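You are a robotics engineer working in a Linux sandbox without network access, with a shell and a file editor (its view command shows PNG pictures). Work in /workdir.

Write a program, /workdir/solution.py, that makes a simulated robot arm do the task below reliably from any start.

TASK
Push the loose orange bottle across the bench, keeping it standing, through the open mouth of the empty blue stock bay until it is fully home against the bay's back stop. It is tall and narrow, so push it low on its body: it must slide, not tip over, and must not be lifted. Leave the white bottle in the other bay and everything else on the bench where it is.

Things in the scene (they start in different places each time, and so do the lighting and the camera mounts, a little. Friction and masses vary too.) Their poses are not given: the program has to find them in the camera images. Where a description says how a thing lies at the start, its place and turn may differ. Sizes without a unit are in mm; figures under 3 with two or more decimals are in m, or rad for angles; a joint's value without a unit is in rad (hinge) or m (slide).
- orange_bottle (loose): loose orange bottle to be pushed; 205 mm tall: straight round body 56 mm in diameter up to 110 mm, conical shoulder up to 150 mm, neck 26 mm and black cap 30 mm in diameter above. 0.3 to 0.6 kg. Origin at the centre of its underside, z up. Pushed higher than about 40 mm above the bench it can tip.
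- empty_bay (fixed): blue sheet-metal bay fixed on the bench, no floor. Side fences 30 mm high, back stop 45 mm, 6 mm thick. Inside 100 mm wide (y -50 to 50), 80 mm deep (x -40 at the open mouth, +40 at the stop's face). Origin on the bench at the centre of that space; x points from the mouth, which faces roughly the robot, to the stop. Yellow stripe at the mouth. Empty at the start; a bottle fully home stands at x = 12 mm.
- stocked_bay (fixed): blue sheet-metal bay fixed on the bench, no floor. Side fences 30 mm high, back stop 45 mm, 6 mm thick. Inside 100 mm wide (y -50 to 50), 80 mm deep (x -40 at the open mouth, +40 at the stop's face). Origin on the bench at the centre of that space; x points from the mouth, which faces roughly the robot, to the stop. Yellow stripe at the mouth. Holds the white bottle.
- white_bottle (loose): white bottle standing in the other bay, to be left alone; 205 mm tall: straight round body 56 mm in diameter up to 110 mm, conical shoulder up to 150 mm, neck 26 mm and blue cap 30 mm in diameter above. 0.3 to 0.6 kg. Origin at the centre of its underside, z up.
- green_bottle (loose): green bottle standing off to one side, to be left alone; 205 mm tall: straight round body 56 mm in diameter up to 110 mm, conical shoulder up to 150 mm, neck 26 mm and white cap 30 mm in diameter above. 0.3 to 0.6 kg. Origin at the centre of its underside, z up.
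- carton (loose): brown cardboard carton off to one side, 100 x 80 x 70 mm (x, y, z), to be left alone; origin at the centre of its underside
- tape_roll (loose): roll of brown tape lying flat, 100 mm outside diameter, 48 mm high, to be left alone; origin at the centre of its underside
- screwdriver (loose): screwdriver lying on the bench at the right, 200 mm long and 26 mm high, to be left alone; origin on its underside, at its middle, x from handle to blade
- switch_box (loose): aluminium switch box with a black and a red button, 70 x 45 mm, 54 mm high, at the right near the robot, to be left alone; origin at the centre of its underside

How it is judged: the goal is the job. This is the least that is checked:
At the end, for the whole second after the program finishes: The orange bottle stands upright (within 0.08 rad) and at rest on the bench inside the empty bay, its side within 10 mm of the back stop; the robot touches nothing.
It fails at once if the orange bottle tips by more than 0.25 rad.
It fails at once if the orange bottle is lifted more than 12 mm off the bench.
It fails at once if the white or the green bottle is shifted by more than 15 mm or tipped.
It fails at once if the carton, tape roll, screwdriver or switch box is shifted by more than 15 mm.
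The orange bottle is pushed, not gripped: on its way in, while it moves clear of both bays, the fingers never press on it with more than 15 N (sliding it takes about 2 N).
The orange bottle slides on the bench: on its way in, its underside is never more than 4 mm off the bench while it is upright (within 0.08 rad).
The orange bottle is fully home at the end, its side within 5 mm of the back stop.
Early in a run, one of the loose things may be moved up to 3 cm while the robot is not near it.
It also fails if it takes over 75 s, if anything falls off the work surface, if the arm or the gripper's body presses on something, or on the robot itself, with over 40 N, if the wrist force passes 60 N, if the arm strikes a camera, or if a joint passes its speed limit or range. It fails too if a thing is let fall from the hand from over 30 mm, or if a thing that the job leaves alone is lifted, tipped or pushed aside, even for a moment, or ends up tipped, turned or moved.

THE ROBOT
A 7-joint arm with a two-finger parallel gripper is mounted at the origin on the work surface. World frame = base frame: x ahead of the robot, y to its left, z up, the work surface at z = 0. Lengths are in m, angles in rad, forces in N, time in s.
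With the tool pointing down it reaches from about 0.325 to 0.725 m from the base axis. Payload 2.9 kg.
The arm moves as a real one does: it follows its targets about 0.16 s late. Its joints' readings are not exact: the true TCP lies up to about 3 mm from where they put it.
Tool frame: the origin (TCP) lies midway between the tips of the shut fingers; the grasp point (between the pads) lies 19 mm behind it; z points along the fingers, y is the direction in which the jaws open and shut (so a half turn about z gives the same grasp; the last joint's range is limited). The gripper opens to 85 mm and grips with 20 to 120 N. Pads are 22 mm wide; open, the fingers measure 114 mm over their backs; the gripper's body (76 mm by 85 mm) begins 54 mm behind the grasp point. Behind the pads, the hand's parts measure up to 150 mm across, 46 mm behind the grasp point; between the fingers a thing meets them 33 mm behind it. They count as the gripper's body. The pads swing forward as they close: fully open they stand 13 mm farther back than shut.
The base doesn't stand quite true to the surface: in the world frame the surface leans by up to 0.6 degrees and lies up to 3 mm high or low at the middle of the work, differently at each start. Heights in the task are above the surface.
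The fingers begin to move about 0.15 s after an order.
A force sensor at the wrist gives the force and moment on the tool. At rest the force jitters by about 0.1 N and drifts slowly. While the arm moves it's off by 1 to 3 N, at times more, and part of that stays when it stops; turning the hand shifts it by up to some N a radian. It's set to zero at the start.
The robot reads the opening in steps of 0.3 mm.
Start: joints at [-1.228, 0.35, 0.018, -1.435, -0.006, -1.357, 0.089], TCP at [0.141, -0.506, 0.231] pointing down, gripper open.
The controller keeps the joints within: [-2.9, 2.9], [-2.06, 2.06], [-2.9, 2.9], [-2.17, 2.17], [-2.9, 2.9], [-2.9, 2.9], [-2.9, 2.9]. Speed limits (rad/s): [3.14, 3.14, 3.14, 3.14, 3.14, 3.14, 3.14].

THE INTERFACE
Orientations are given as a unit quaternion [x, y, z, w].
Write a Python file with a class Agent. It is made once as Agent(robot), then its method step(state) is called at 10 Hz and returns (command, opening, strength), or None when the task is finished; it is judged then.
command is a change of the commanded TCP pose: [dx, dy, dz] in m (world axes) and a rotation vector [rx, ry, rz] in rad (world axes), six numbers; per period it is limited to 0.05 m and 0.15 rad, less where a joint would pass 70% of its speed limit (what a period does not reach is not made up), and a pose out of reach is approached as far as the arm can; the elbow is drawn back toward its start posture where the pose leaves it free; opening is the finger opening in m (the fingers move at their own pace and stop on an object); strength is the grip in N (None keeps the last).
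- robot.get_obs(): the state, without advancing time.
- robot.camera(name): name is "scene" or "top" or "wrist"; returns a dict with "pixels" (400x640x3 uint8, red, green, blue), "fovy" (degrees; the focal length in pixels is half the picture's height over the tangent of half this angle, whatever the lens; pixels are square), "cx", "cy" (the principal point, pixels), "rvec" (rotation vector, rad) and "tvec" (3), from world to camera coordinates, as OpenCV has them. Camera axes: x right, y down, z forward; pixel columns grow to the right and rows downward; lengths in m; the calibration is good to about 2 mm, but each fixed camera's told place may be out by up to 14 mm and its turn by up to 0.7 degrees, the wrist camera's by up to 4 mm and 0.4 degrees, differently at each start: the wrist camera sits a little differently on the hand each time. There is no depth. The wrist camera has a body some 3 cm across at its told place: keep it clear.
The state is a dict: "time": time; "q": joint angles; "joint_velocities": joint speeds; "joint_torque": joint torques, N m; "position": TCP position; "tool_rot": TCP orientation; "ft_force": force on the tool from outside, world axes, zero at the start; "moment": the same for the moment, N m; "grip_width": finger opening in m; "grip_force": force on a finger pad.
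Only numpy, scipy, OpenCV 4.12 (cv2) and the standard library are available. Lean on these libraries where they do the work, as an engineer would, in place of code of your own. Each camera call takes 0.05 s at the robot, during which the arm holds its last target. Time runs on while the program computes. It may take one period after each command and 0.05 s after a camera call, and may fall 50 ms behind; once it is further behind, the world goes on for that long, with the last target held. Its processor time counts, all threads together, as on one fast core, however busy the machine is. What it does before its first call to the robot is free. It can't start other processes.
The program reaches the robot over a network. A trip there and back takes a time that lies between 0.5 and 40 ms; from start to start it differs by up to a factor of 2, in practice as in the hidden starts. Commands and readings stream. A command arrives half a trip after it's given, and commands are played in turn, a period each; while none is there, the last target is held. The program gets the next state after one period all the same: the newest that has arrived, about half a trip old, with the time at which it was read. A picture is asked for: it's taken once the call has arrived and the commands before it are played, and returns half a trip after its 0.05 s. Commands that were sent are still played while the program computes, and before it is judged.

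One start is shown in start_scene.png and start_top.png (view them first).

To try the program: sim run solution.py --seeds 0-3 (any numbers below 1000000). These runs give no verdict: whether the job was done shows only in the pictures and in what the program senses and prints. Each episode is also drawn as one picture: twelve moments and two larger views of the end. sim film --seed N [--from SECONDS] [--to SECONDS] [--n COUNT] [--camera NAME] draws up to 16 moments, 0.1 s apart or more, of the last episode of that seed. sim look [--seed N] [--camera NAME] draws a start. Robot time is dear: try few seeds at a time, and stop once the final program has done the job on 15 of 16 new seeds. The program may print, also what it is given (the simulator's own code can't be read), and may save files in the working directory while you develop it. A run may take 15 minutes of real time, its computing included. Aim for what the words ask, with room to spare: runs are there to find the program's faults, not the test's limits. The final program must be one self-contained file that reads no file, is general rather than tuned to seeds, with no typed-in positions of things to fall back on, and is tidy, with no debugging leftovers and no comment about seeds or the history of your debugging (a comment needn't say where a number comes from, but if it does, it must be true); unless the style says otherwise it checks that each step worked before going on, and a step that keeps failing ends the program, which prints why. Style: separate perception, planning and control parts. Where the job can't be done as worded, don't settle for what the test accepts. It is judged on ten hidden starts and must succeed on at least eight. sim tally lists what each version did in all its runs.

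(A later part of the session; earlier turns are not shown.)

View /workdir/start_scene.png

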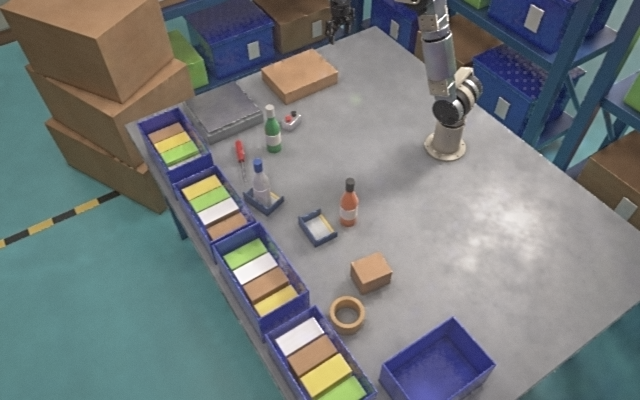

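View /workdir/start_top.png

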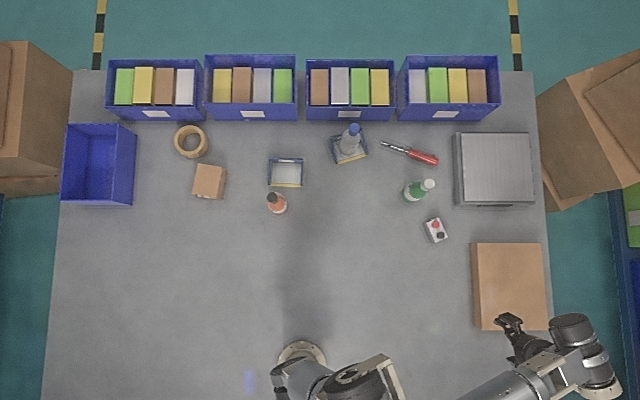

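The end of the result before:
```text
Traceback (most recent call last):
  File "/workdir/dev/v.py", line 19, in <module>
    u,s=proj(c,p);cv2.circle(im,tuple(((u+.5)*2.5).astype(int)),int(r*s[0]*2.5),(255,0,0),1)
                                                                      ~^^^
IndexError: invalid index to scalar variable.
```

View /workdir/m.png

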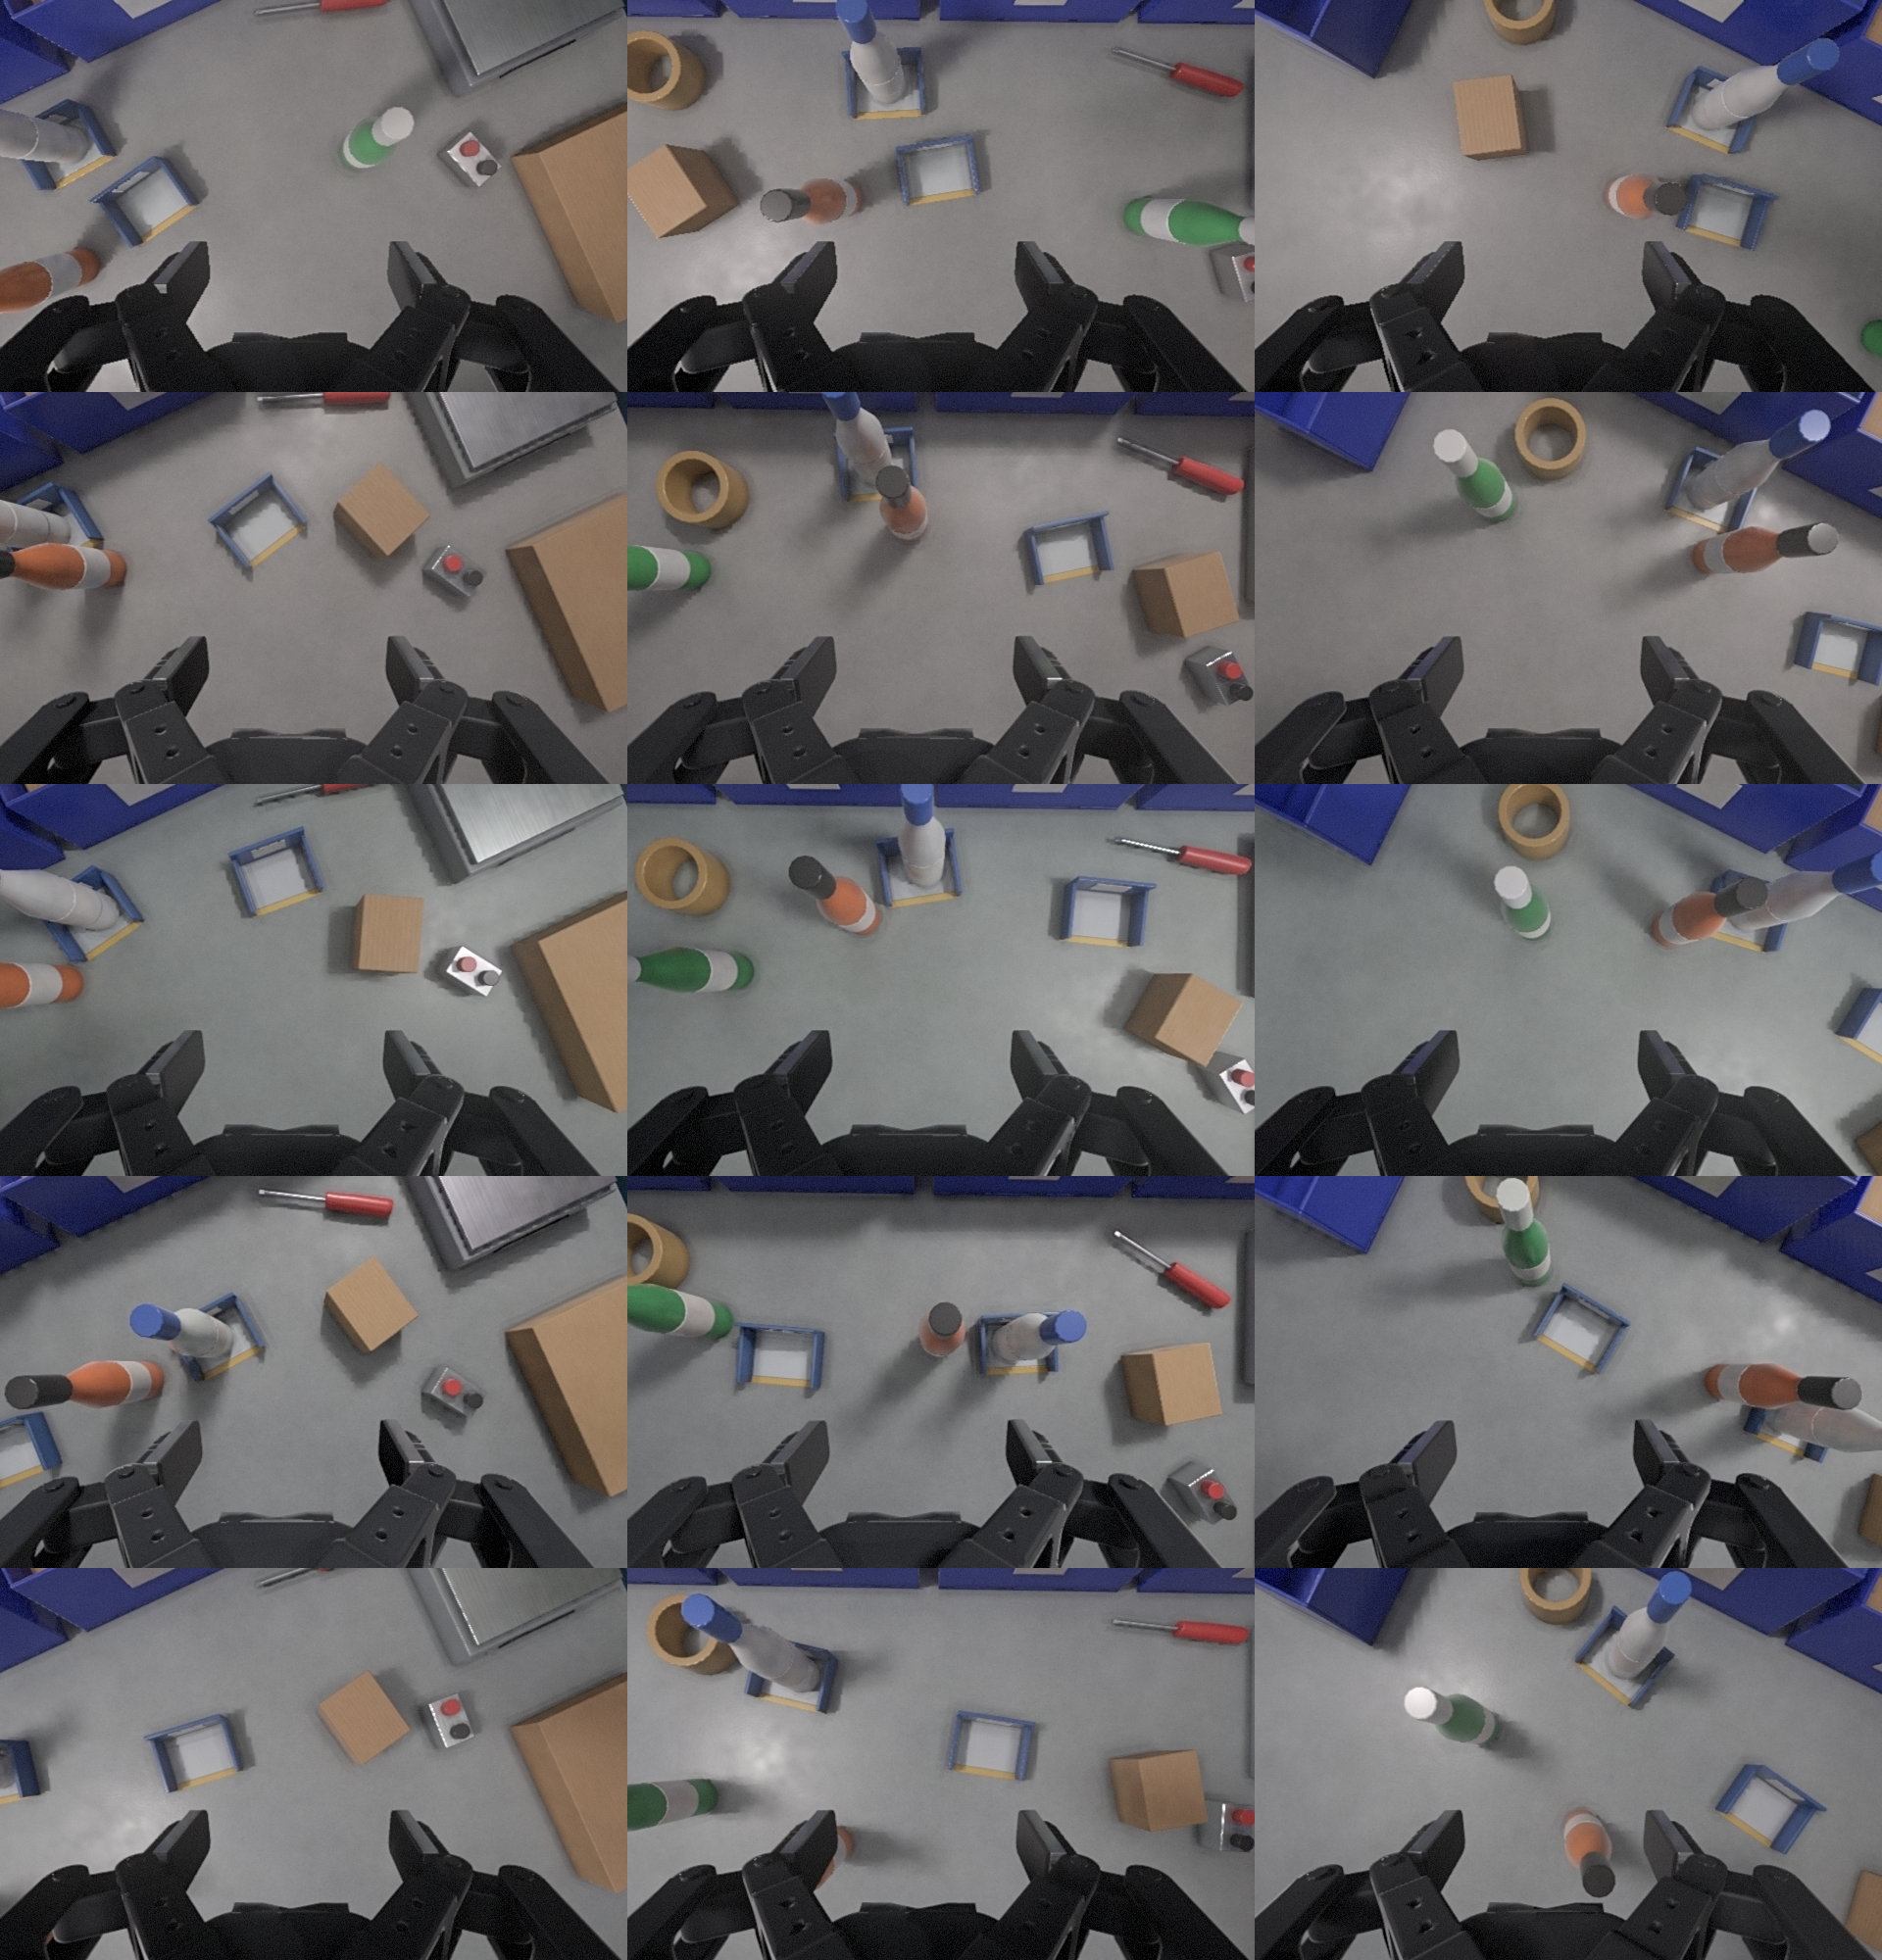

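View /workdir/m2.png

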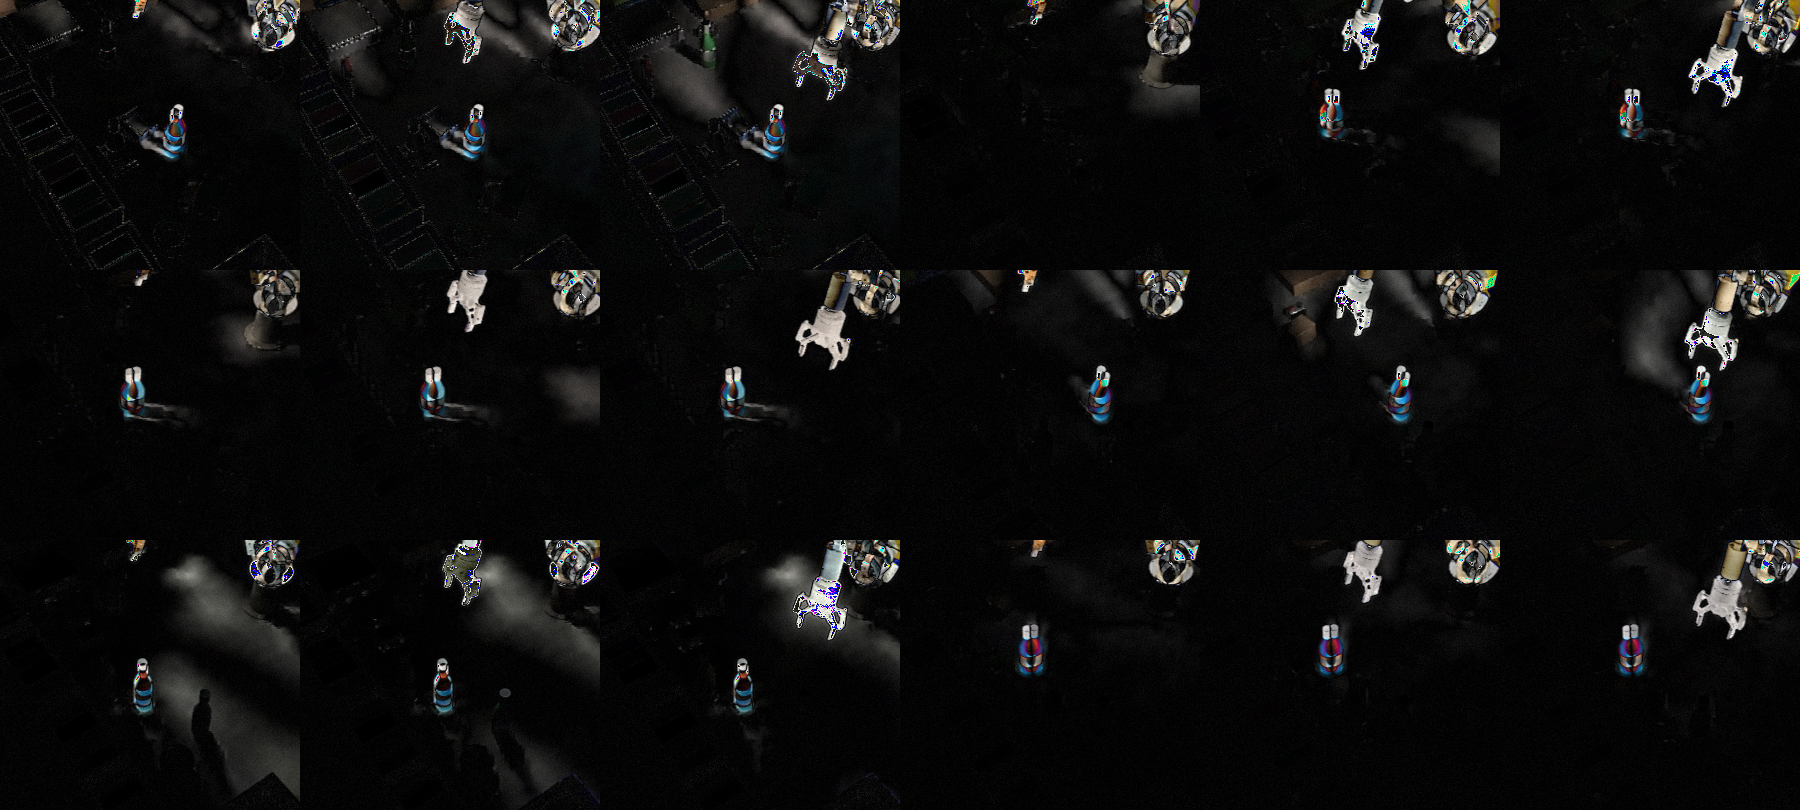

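```bash
cd /workdir; sed -i 's/r\*s\[0\]/r*s/' dev/v.py; python3 dev/v.py
```

View /workdir/m.png

View /workdir/m2.png

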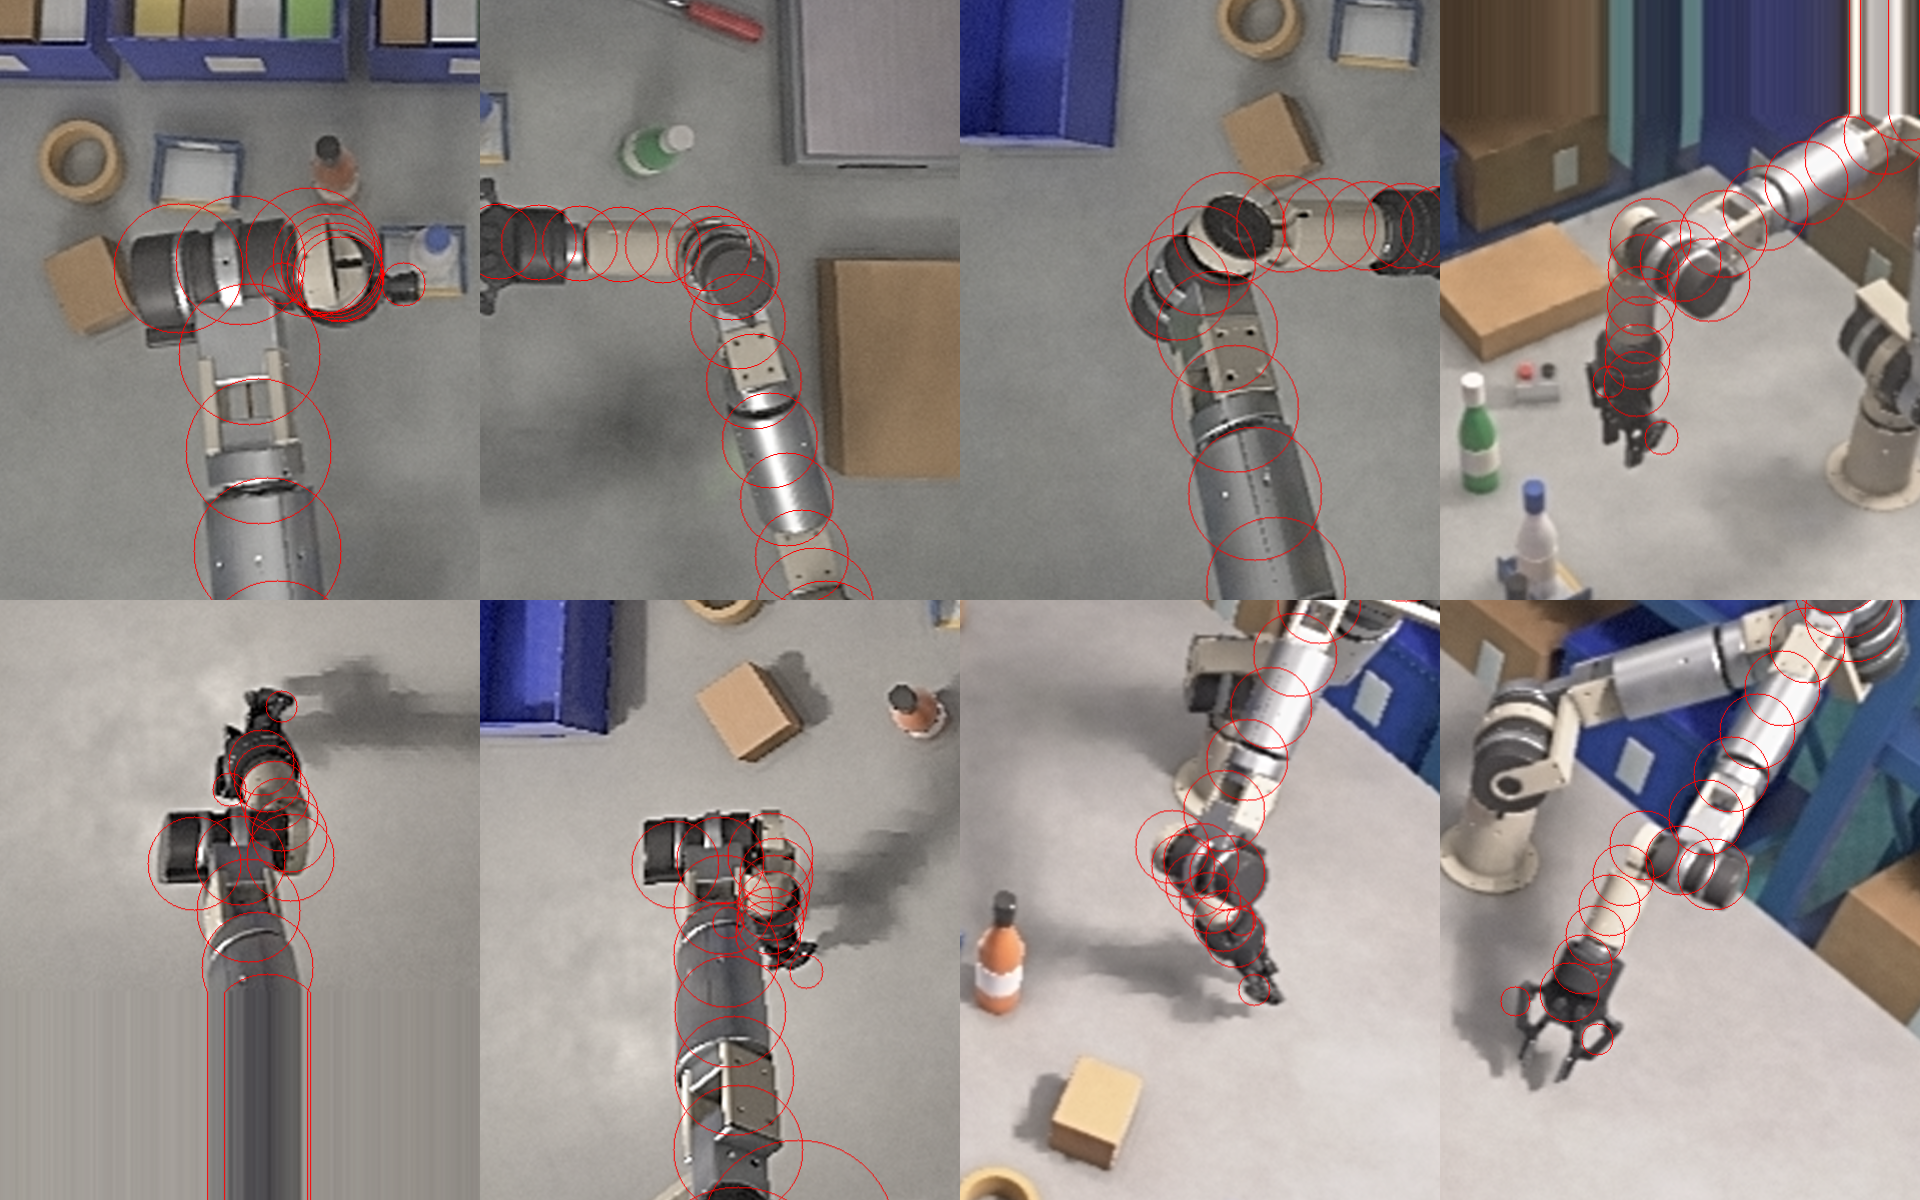

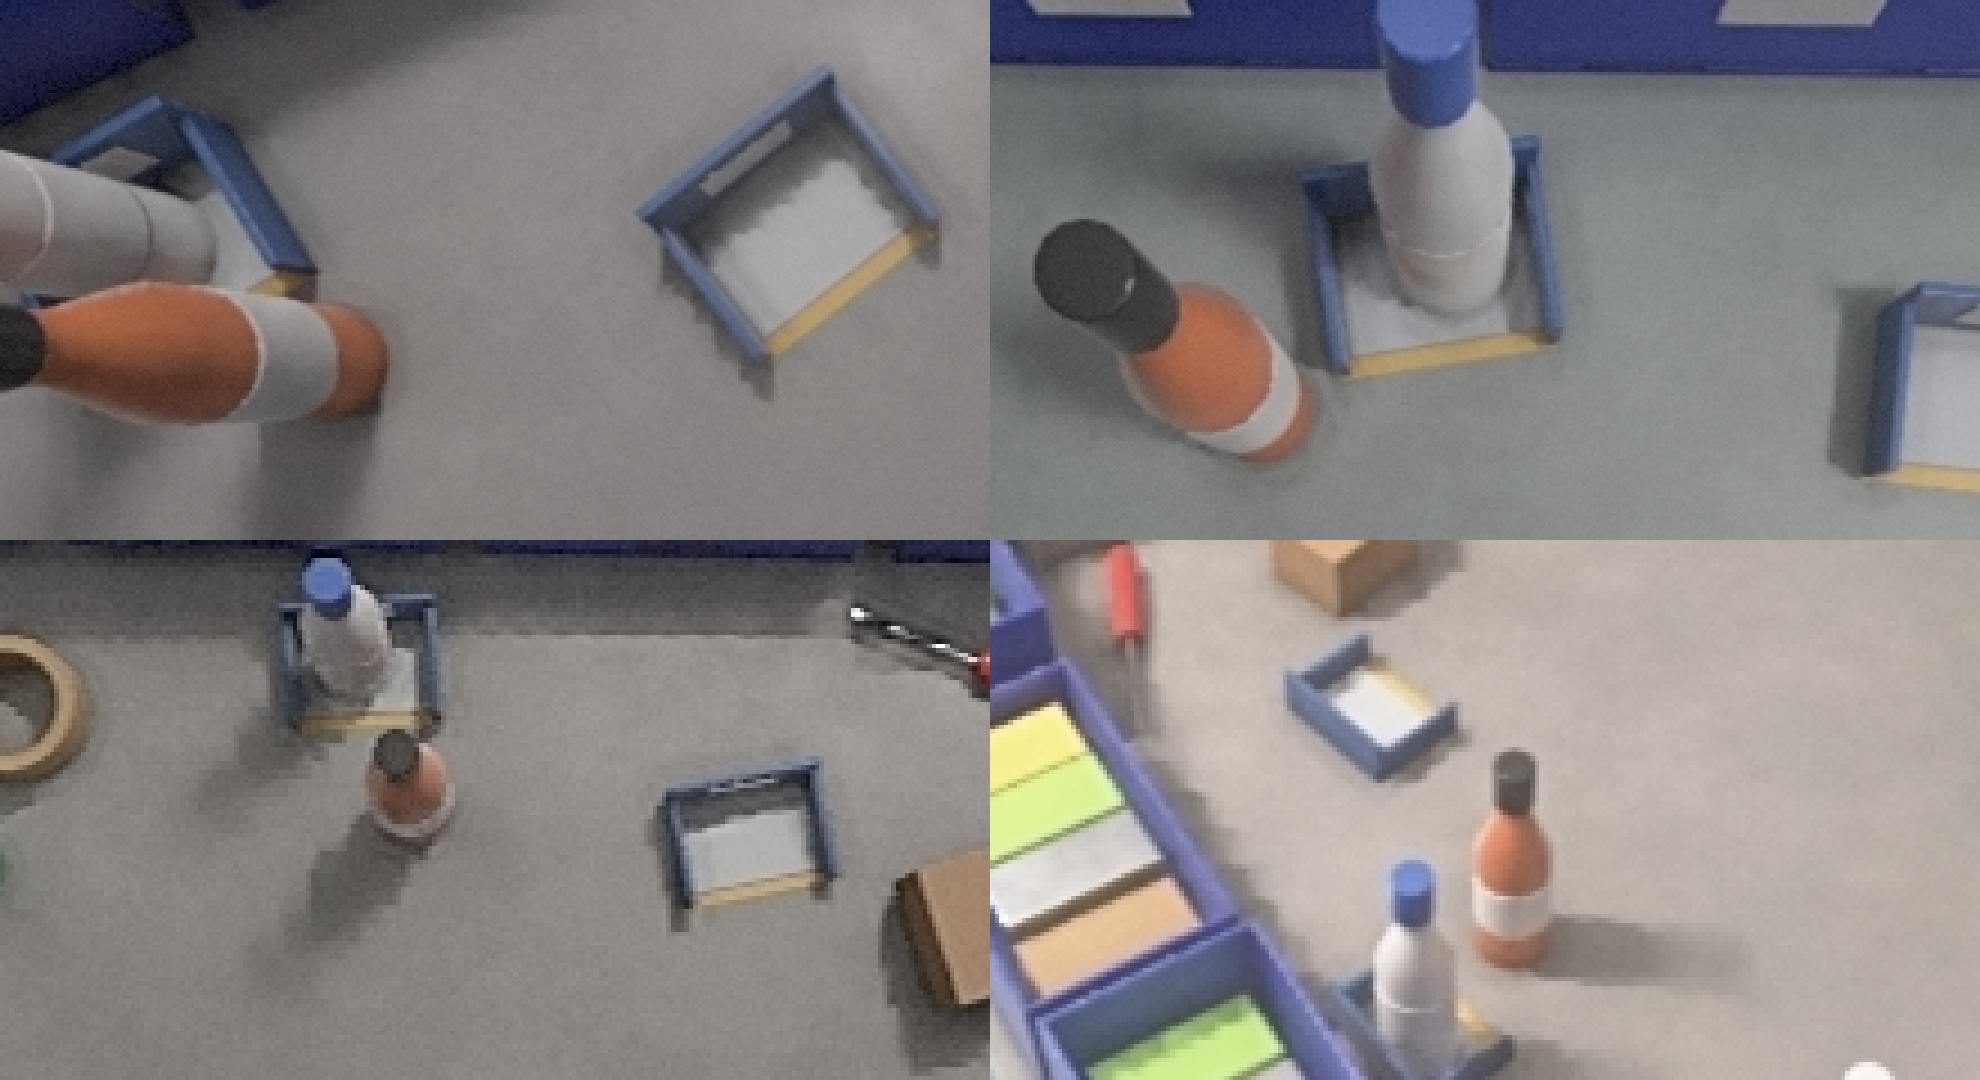

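```bash
cd /workdir; cat > dev/p1.py <<'E'
"""Push the orange bottle into the empty stock bay.

The half-open fingers form a fork that cradles the bottle low on its body. The hand leans back
from the bottle and swings round it to steer, so one continuous push takes the bottle home.

  Perception  fits models of the bays and bottles to the pictures and maps the other clutter.
  Planning    searches over bottle place and fork heading for a reachable, collision-free push.
  Control     moves the hand and watches the wrist force.
  Agent       runs the steps of the job and checks each of them.
"""
from dataclasses import dataclass

import cv2
import numpy as np
from scipy import ndimage, optimize, sparse
from scipy.sparse.csgraph import dijkstra
from scipy.spatial.transform import Rotation

cv2.setNumThreads(1)


class StepFailed(Exception):
    """A step of the job did not work; the message says why."""


# ======================================================================================
# Geometry (m, rad)
# ======================================================================================

BOTTLE_RADIUS, CAP_RADIUS = 0.028, 0.015
BODY_TOP, SHOULDER_TOP, BOTTLE_TOP = 0.110, 0.150, 0.205
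BAY_HALF_DEPTH, BAY_HALF_WIDTH, BAY_WALL = 0.040, 0.050, 0.006
FENCE_HEIGHT, STOP_HEIGHT = 0.030, 0.045
HOME_X = BAY_HALF_DEPTH - BOTTLE_RADIUS

FORK_GAP = 0.040            # finger opening
FORK_TILT = np.radians(33)  # lean of the hand, enough to keep the wrist camera off the bottle
FORK_HEIGHT = 0.015         # of the TCP; the pads' upper corners touch about 8 mm higher
TIP_SETBACK = 0.003         # of the fingertips behind the TCP at this opening
PAD_HALF_WIDTH = 0.011
# Horizontal distance from the TCP to the axis of a bottle seated in the fork.
FORK_REACH = (np.sqrt(BOTTLE_RADIUS ** 2 - (FORK_GAP / 2) ** 2)
              + PAD_HALF_WIDTH * np.cos(FORK_TILT) - TIP_SETBACK * np.sin(FORK_TILT))

# Spheres (x, y, z, radius) in the tool frame that cover the hand at the fork's opening.
FINGER_SPHERES = np.array([(x, side * y, z, r) for side in (-1, 1) for x, y, z, r in [
    (-0.006, 0.024, -0.007, 0.007), (0.006, 0.024, -0.007, 0.007),
    (-0.005, 0.026, -0.020, 0.010), (0.005, 0.026, -0.020, 0.010),
    (0, 0.031, -0.038, 0.016), (0, 0.044, -0.053, 0.017), (0, 0.054, -0.072, 0.018),
    (0, 0.054, -0.095, 0.019), (0, 0.024, -0.068, 0.022)]])
BODY_SPHERES = np.array([(0, 0, z, 0.042) for z in (-0.11, -0.14, -0.17, -0.21, -0.25)]
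                        + [(0.069, 0.008, -0.141, 0.022)])
HAND_SPHERES = np.vstack([FINGER_SPHERES, BODY_SPHERES])

# The part of the bench that is mapped, as a grid indexed [x, y].
MAP_CELL = 0.005
MAP_ORIGIN = np.array([0.15, -0.65])
MAP_SHAPE = (160, 260)
MAP_XY = MAP_ORIGIN + MAP_CELL * np.moveaxis(np.indices(MAP_SHAPE), 0, -1)


def unit(angle):
    return np.stack([np.cos(angle), np.sin(angle)], axis=-1)


def wrap(angle):
    return (angle + np.pi) % (2 * np.pi) - np.pi


def turn(points, angle):
    """Points (..., 2 or 3) turned about the vertical; the angle broadcasts against them."""
    c, s = np.cos(angle), np.sin(angle)
    x, y = points[..., 0], points[..., 1]
    columns = [c * x - s * y, s * x + c * y] + ([points[..., 2]] if points.shape[-1] == 3 else [])
    return np.stack(np.broadcast_arrays(*columns), axis=-1)


def to_world(pose, points):
    """Points given in the frame of a thing at pose (x, y[, yaw])."""
    points = turn(np.asarray(points, float), pose[2] if len(pose) > 2 else 0.0)
    points[..., :2] += pose[:2]
    return points


def to_local(pose, xy):
    return turn(xy - pose[:2], -pose[2])


def hand_rotation(heading, tilt):
    """Fingers pointing down and toward the heading, jaws level, wrist camera uppermost."""
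    return Rotation.from_euler("ZYX", [heading, -tilt, np.pi])


def fork_pose(bottle, heading, back=0.0):
    """Hand pose (x, y, z, heading, tilt) that stands `back` short of cradling the bottle."""
    return np.r_[bottle - (FORK_REACH + back) * unit(heading), FORK_HEIGHT, heading, FORK_TILT]


# ======================================================================================
# Perception
# ======================================================================================

# Hue (degrees), hue tolerance, and the saturation at which a pixel is half believed.
COLOURS = {"orange": (17, 8, 0.33), "green": (132, 25, 0.25), "blue": (219, 13, 0.27),
           "yellow": (42, 12, 0.27), "red": (358, 9, 0.33), "any": (0, 360, 0.24)}


def frustum(z0, r0, z1, r1):
    ring = unit(np.linspace(0, 2 * np.pi, 32, endpoint=False))
    return np.vstack([np.c_[r * ring, np.full(len(ring), z)] for z, r in ((z0, r0), (z1, r1))])


def box(xs, ys, zs):
    return np.array([(x, y, z) for x in xs for y in ys for z in zs])


def bottle_model(body, cap):
    """A model is a list of (colour or None, convex solid), in drawing order from below."""
    label_bottom, label_top, r = 0.030, 0.075, BOTTLE_RADIUS
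    return [(body, frustum(0, r, label_bottom, r)),
            (None, frustum(label_bottom, r, label_top, r)),
            (body, frustum(label_top, r, BODY_TOP, r)),
            (body, frustum(BODY_TOP, r, SHOULDER_TOP, 0.013)),
            (cap, frustum(SHOULDER_TOP, CAP_RADIUS, BOTTLE_TOP, CAP_RADIUS))]


def bay_model():
    d, w, t = BAY_HALF_DEPTH, BAY_HALF_WIDTH, BAY_WALL
    return [("yellow", box((-d - 0.006, -d + 0.006), (-w - t, w + t), (0,))),
            ("blue", box((-d, d), (w, w + t), (0, FENCE_HEIGHT))),
            ("blue", box((-d, d), (-w - t, -w), (0, FENCE_HEIGHT))),
            ("blue", box((d, d + t), (-w - t, w + t), (0, STOP_HEIGHT)))]


ORANGE_BOTTLE = bottle_model("orange", None)
GREEN_BOTTLE = bottle_model("green", None)
WHITE_BOTTLE = bottle_model(None, "blue")
BAY = bay_model()


class View:
    """A calibrated picture. Evidence for a colour runs from -1 to 1 and is 0 where hidden."""

    def __init__(self, picture, state=None):
        pixels = picture["pixels"].astype(np.float32) / 255
        self.shape = pixels.shape[:2]
        self.focal = self.shape[0] / 2 / np.tan(np.radians(picture["fovy"]) / 2)
        self.centre = np.array([picture["cx"], picture["cy"]], float)
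        self.rotation = Rotation.from_rotvec(np.ravel(picture["rvec"])).as_matrix()
        self.translation = np.ravel(picture["tvec"])
        self.hsv = cv2.cvtColor(self._white_balanced(pixels), cv2.COLOR_RGB2HSV)
        self.visible = np.ones(self.shape, np.float32)
        self._evidence = {}
        if state is not None:
            self._hide_fingers(state)

    @staticmethod
    def _white_balanced(pixels):
        sample = pixels[::4, ::4].reshape(-1, 3)
        high, low = sample.max(axis=1), sample.min(axis=1)
        grey = sample[(high > 0.25) & (high - low < 0.16 * high)]
        if len(grey) < 100:
            return pixels
        tint = np.median(grey / grey.mean(axis=1, keepdims=True), axis=0)
        return pixels / tint.astype(np.float32)

    def _hide_fingers(self, state):
        tool = Rotation.from_quat(state["tool_rot"])
        ball = Rotation.create_group("I").apply([0.36, 0.48, 0.8])
        solids = [(None, state["position"] + tool.apply(s[:3] + s[3] * ball))
                  for s in FINGER_SPHERES]
        self.visible[self.silhouette(solids, (0, 0), grow=6)] = 0

    def evidence(self, colour):
        if colour not in self._evidence:
            hue, tolerance, saturation = COLOURS[colour]
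            h, s, v = cv2.split(self.hsv)
            off = np.abs((h - hue + 180) % 360 - 180)
            belief = (np.clip((tolerance - off) / 4 + 0.5, 0, 1)
                      * np.clip((s - saturation) / 0.2 + 0.5, 0, 1)
                      * np.clip((s * v - 0.03) / 0.03, 0, 1))
            self._evidence[colour] = (2 * belief - 1) * self.visible
        return self._evidence[colour]

    def outline(self, points):
        """The pixel outline of the part of a convex solid that is in front of the camera."""
        local = points @ self.rotation.T + self.translation
        local = local[local[:, 2] > 0.01]
        if len(local) < 3:
            return None
        pixels = self.focal * local[:, :2] / local[:, 2:] + self.centre
        return cv2.convexHull(pixels.astype(np.float32))[:, 0]

    def silhouette(self, model, pose, grow):
        mask = np.zeros(self.shape, np.uint8)
        for _, solid in model:
            outline = self.outline(to_world(pose, solid))
            if outline is not None:
                cv2.fillConvexPoly(mask, np.int32(np.round(outline)), 1)
        return cv2.dilate(mask, np.ones((2 * grow + 1,) * 2, np.uint8)) > 0

    def hidden_by(self, bottles):
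        """Pixel weights that leave out what the bottles at these places cover."""
        weight = np.ones(self.shape, np.float32)
        for place in bottles:
            weight[self.silhouette(WHITE_BOTTLE, place, grow=2)] = 0
        return weight

    def match(self, model, pose, weight=None):
        """Summed evidence under the model's coloured parts, and their visible area (pixels)."""
        parts = [(colour, self.outline(to_world(pose, solid))) for colour, solid in model]
        parts = [part for part in parts if part[1] is not None]
        if not parts:
            return 0.0, 0.0
        corners = np.vstack([outline for _, outline in parts])
        low = np.maximum(corners.min(axis=0).astype(int) - 2, 0)
        high = np.minimum(corners.max(axis=0).astype(int) + 3, self.shape[::-1])
        if np.any(high <= low):
            return 0.0, 0.0
        window = np.s_[low[1]:high[1], low[0]:high[0]]
        score = area = 0.0
        for wanted in sorted({colour for colour, _ in parts if colour}):
            drawing = np.zeros((high - low)[::-1], np.uint8)
            for colour, outline in parts:
                cv2.fillConvexPoly(drawing, np.int32((outline - low) * 16),
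                                   255 * (colour == wanted), cv2.LINE_AA, 4)
            cover = drawing * self.visible[window] / 255
            if weight is not None:
                cover *= weight[window]
            score += float(np.sum(cover * self.evidence(wanted)[window]))
            area += float(cover.sum())
        return score, area

    def overhead(self, image, z):
        """The image as it lies on the map grid at height z; 0 outside the picture."""
        intrinsic = np.array([[self.focal, 0, self.centre[0]],
                              [0, self.focal, self.centre[1]], [0, 0, 1]])
        origin = self.rotation @ np.r_[MAP_ORIGIN, z] + self.translation
        plane = np.c_[self.rotation[:, 1] * MAP_CELL, self.rotation[:, 0] * MAP_CELL, origin]
        return cv2.warpPerspective(image, intrinsic @ plane, MAP_SHAPE[::-1],
                                   flags=cv2.INTER_LINEAR | cv2.WARP_INVERSE_MAP)


def climb(score, start, steps):
    """The local maximum of score near start, found to about a fiftieth of the given steps."""
    start, n = np.asarray(start, float), len(start)
    result = optimize.minimize(
        lambda u: -score(start + u * steps), np.zeros(n), method="Nelder-Mead",
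        options={"initial_simplex": np.vstack([np.eye(n), -np.ones(n) / 2]),
                 "xatol": 0.02, "fatol": np.inf, "maxfev": 120})
    return start + result.x * steps


def fit(views, model, guess, name, bottles=(), step=0.006):
    """Refine the pose of a model, ignoring what the given bottles cover, and check the match."""
    weights = [view.hidden_by(bottles) for view in views]

    def total(pose):
        return np.sum([view.match(model, pose, w) for view, w in zip(views, weights)], axis=0)

    pose = climb(lambda p: total(p)[0], guess, np.array([step, step, 0.08])[:len(guess)])
    score, area = total(pose)
    if area < 60 or score < 0:
        raise StepFailed(f"the {name} was not recognised in the pictures")
    return pose


def colour_map(views, colour, heights):
    """Evidence on the map grid, averaged over the views that see a cell and over heights."""
    layers = [sum(v.overhead(v.evidence(colour), z) for v in views)
              / (sum(v.overhead(v.visible, z) for v in views) + 0.5) for z in heights]
    return np.mean(layers, axis=0)


def peak(score):
    cell = np.unravel_index(np.argmax(score), MAP_SHAPE)
    return MAP_XY[cell], cell


def spot_bottle(views, colour):
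    """Rough place of the bottle with this body colour."""
    score = colour_map(views, colour, (0.005, 0.02, 0.08, 0.095, 0.11, 0.125))
    return peak(ndimage.gaussian_filter(score, 0.012 / MAP_CELL))[0]


def spot_bays(views):
    """Rough poses of the two bays, by matching their walls and stripe on the map grid."""
    yaws = np.arange(-0.8, 0.81, 0.08)
    half = 16
    offsets = MAP_CELL * (np.moveaxis(np.indices((2 * half + 1,) * 2), 0, -1) - half)
    scores = np.zeros((len(yaws),) + MAP_SHAPE)
    for colour, solid in BAY:
        low, high = solid.min(axis=0), solid.max(axis=0)
        layer = np.float32(colour_map(views, colour, [0.7 * high[2]]))
        for score, yaw in zip(scores, yaws):
            local = turn(offsets, -yaw)
            kernel = np.all((local > low[:2] - 0.001) & (local < high[:2] + 0.001), axis=-1)
            score += cv2.filter2D(layer, -1, np.float32(kernel / kernel.sum()))
    best, poses = scores.max(axis=0), []
    for _ in range(2):
        xy, cell = peak(best)
        poses.append(np.r_[xy, yaws[np.argmax(scores[:, cell[0], cell[1]])]])
        best[np.linalg.norm(MAP_XY - xy, axis=-1) < 0.085] = -np.inf
    return poses


def register(view, things):
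    """Shift a fixed camera's picture so that it agrees with things of known (model, pose)."""
    def score(centre):
        view.centre = centre
        return sum(view.match(model, pose)[0] for model, pose in things)

    shifts = view.centre + np.mgrid[-12:13:3, -12:13:3].reshape(2, -1).T
    view.centre = climb(score, max(shifts, key=score), np.array([2.0, 2.0]))


def carve_clutter(views):
    """Height map of coloured things: the space that no view shows to be bare grey bench."""
    bare = []
    for view in views:
        coloured = np.uint8(view.evidence("any") > 0)
        solid = ndimage.binary_fill_holes(cv2.dilate(coloured, np.ones((3, 3), np.uint8)))
        bare.append(view.visible * ~solid)
    heights, standing = np.zeros(MAP_SHAPE), np.ones(MAP_SHAPE, bool)
    for z in np.arange(0.01, BOTTLE_TOP, 0.01):
        for view, mask in zip(views, bare):
            standing &= view.overhead(mask, z) < 0.5
        heights[standing] = z + 0.005
    return heights


def add_red_things(heights, views):
    """The switch box and the screwdriver are mostly grey: cover them from their red parts."""
    button = ndimage.gaussian_filter(colour_map(views, "red", [0.05]), 1)
    handle = colour_map(views, "red", [0.013]) > 0
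    labels, count = ndimage.label(handle)
    if count:
        cells = MAP_XY[labels == 1 + np.argmax(np.bincount(labels[handle])[1:])]
        middle = cells.mean(axis=0)
        axis = np.linalg.svd(cells - middle, full_matrices=False)[2][0]
        local = np.abs(to_local(np.r_[middle, np.arctan2(axis[1], axis[0])], MAP_XY))
        tool = (local[..., 0] < 0.155) & (local[..., 1] < 0.015)
        heights[tool] = np.maximum(heights[tool], 0.026)
        button[ndimage.binary_dilation(tool, iterations=6)] = -1
    switch = np.linalg.norm(MAP_XY - peak(button)[0], axis=-1) < 0.06
    heights[switch] = np.maximum(heights[switch], 0.054)


@dataclass
class Scene:
    bottle: np.ndarray          # x, y of the orange bottle
    bay: np.ndarray             # x, y, yaw of the empty bay
    stocked_bay: np.ndarray
    other_bottles: list         # x, y of each
    clutter: np.ndarray         # heights on the map grid


def perceive(wrist_views, fixed_views):
    """Find everything. The wrist camera is the more exact; the fixed ones are tied to it."""
    bays = spot_bays(wrist_views)
    homes = [to_world(bay, [HOME_X, 0]) for bay in bays]
    caps = [np.sum([v.match(WHITE_BOTTLE, home) for v in wrist_views + fixed_views], axis=0)
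            for home in homes]
    stocked = int(np.argmax([score / (area + 1) for score, area in caps]))
    bay, stocked_bay, white = bays[1 - stocked], bays[stocked], homes[stocked]
    for view in fixed_views:
        register(view, [(BAY, bay), (BAY, stocked_bay), (WHITE_BOTTLE, white)])

    views = wrist_views + fixed_views
    white = fit(views, WHITE_BOTTLE, white, "white bottle")
    green = fit(views, GREEN_BOTTLE, spot_bottle(views, "green"), "green bottle")
    orange = fit(views, ORANGE_BOTTLE, spot_bottle(views, "orange"), "orange bottle")
    bottles = [white, green, orange]
    bay = fit(wrist_views, BAY, bay, "empty bay", bottles)
    stocked_bay = fit(wrist_views, BAY, stocked_bay, "stocked bay", bottles)

    clutter = carve_clutter(views)
    for place in bottles:
        clutter[np.linalg.norm(MAP_XY - place, axis=-1) < BOTTLE_RADIUS + 0.025] = 0
    for pose in (bay, stocked_bay):
        outside = np.abs(to_local(pose, MAP_XY)) - (BAY_HALF_DEPTH, BAY_HALF_WIDTH)
        clutter[np.all(outside < 0.022, axis=-1)] = 0
    clutter = ndimage.grey_opening(clutter, size=3)
    add_red_things(clutter, views)
    return Scene(orange, bay, stocked_bay, [white, green], clutter)
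E
cat > dev/tp.py <<'E'
import pickle,sys,time;sys.path.insert(0,'dev')
from p1 import *
import p1
np.set_printoptions(precision=4,suppress=True,linewidth=170)
def draw(v,pix,things):
    im=cv2.resize(pix,None,fx=2,fy=2,interpolation=cv2.INTER_CUBIC)
    im[cv2.resize(v.visible,None,fx=2,fy=2)<.5,2]=160
    for m,p in things:
        for c,s in m:
            o=v.outline(to_world(p,s))
            if o is not None: cv2.polylines(im,[np.int32((o*2+.5)*16)],True,(0,255,255),1,cv2.LINE_AA,4)
    return im
if __name__=='__main__':
  H=[]
  for s in (9,14,16,25,13,3):
    log,pics=pickle.load(open(f'dev/data/sv{s}.pkl','rb'))
    t=time.process_time()
    W=[View(c['wrist']) for st,c in pics[1:4]]
    for w in W: w.visible[240:]=0
    fp=[pics[0][1]['top'],pics[2][1]['scene']];F=[View(p) for p in fp];c0=[f.centre for f in F]
    sc=perceive(W,F);print(s,round(time.process_time()-t,2),sc.bottle,sc.bay,sc.stocked_bay,to_local(sc.stocked_bay,sc.other_bottles[0]),sc.other_bottles[1],[f.centre-c for f,c in zip(F,c0)])
    B=sc.other_bottles+[sc.bottle]
    for v in W+F:
        o=[]
        for m,p in((BAY,sc.bay),(ORANGE_BOTTLE,sc.bottle),(GREEN_BOTTLE,B[1])):
            try: q=fit([v],m,p,'',B if m is BAY else ());a=v.match(m,q);o.append(f'{np.round((q-p)*1000,1)} {a[0]/a[1]:.2f}')
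            except StepFailed: o.append('-')
        print('    ',*o,sep='  |  ')
    H.append(cv2.applyColorMap(np.uint8(sc.clutter[::-1,::-1]*1200),cv2.COLORMAP_JET))
    if s==14:
        th=[(BAY,sc.bay),(BAY,sc.stocked_bay)]+[(WHITE_BOTTLE,b) for b in B]
        cv2.imwrite('m.png',np.vstack([draw(W[k],pics[k+1][1]['wrist']['pixels'],th)[:520] for k in (0,1,2)])[...,::-1])
  cv2.imwrite('m2.png',cv2.resize(np.vstack([np.hstack(H[:3]),np.hstack(H[3:])]),None,fx=2,fy=2,interpolation=0))
E
python3 dev/tp.py
```

```text
Traceback (most recent call last):
  File "/workdir/dev/tp.py", line 21, in <module>
    sc=perceive(W,F);print(s,round(time.process_time()-t,2),sc.bottle,sc.bay,sc.stocked_bay,to_local(sc.stocked_bay,sc.other_bottles[0]),sc.other_bottles[1],[f.centre-c for f,c in zip(F,c0)])
  File "/workdir/dev/p1.py", line 372, in perceive
    orange = fit(views, ORANGE_BOTTLE, spot_bottle(views, "orange"), "orange bottle")
  File "/workdir/dev/p1.py", line 264, in fit
    raise StepFailed(f"the {name} was not recognised in the pictures")
p1.StepFailed: the orange bottle was not recognised in the pictures
```

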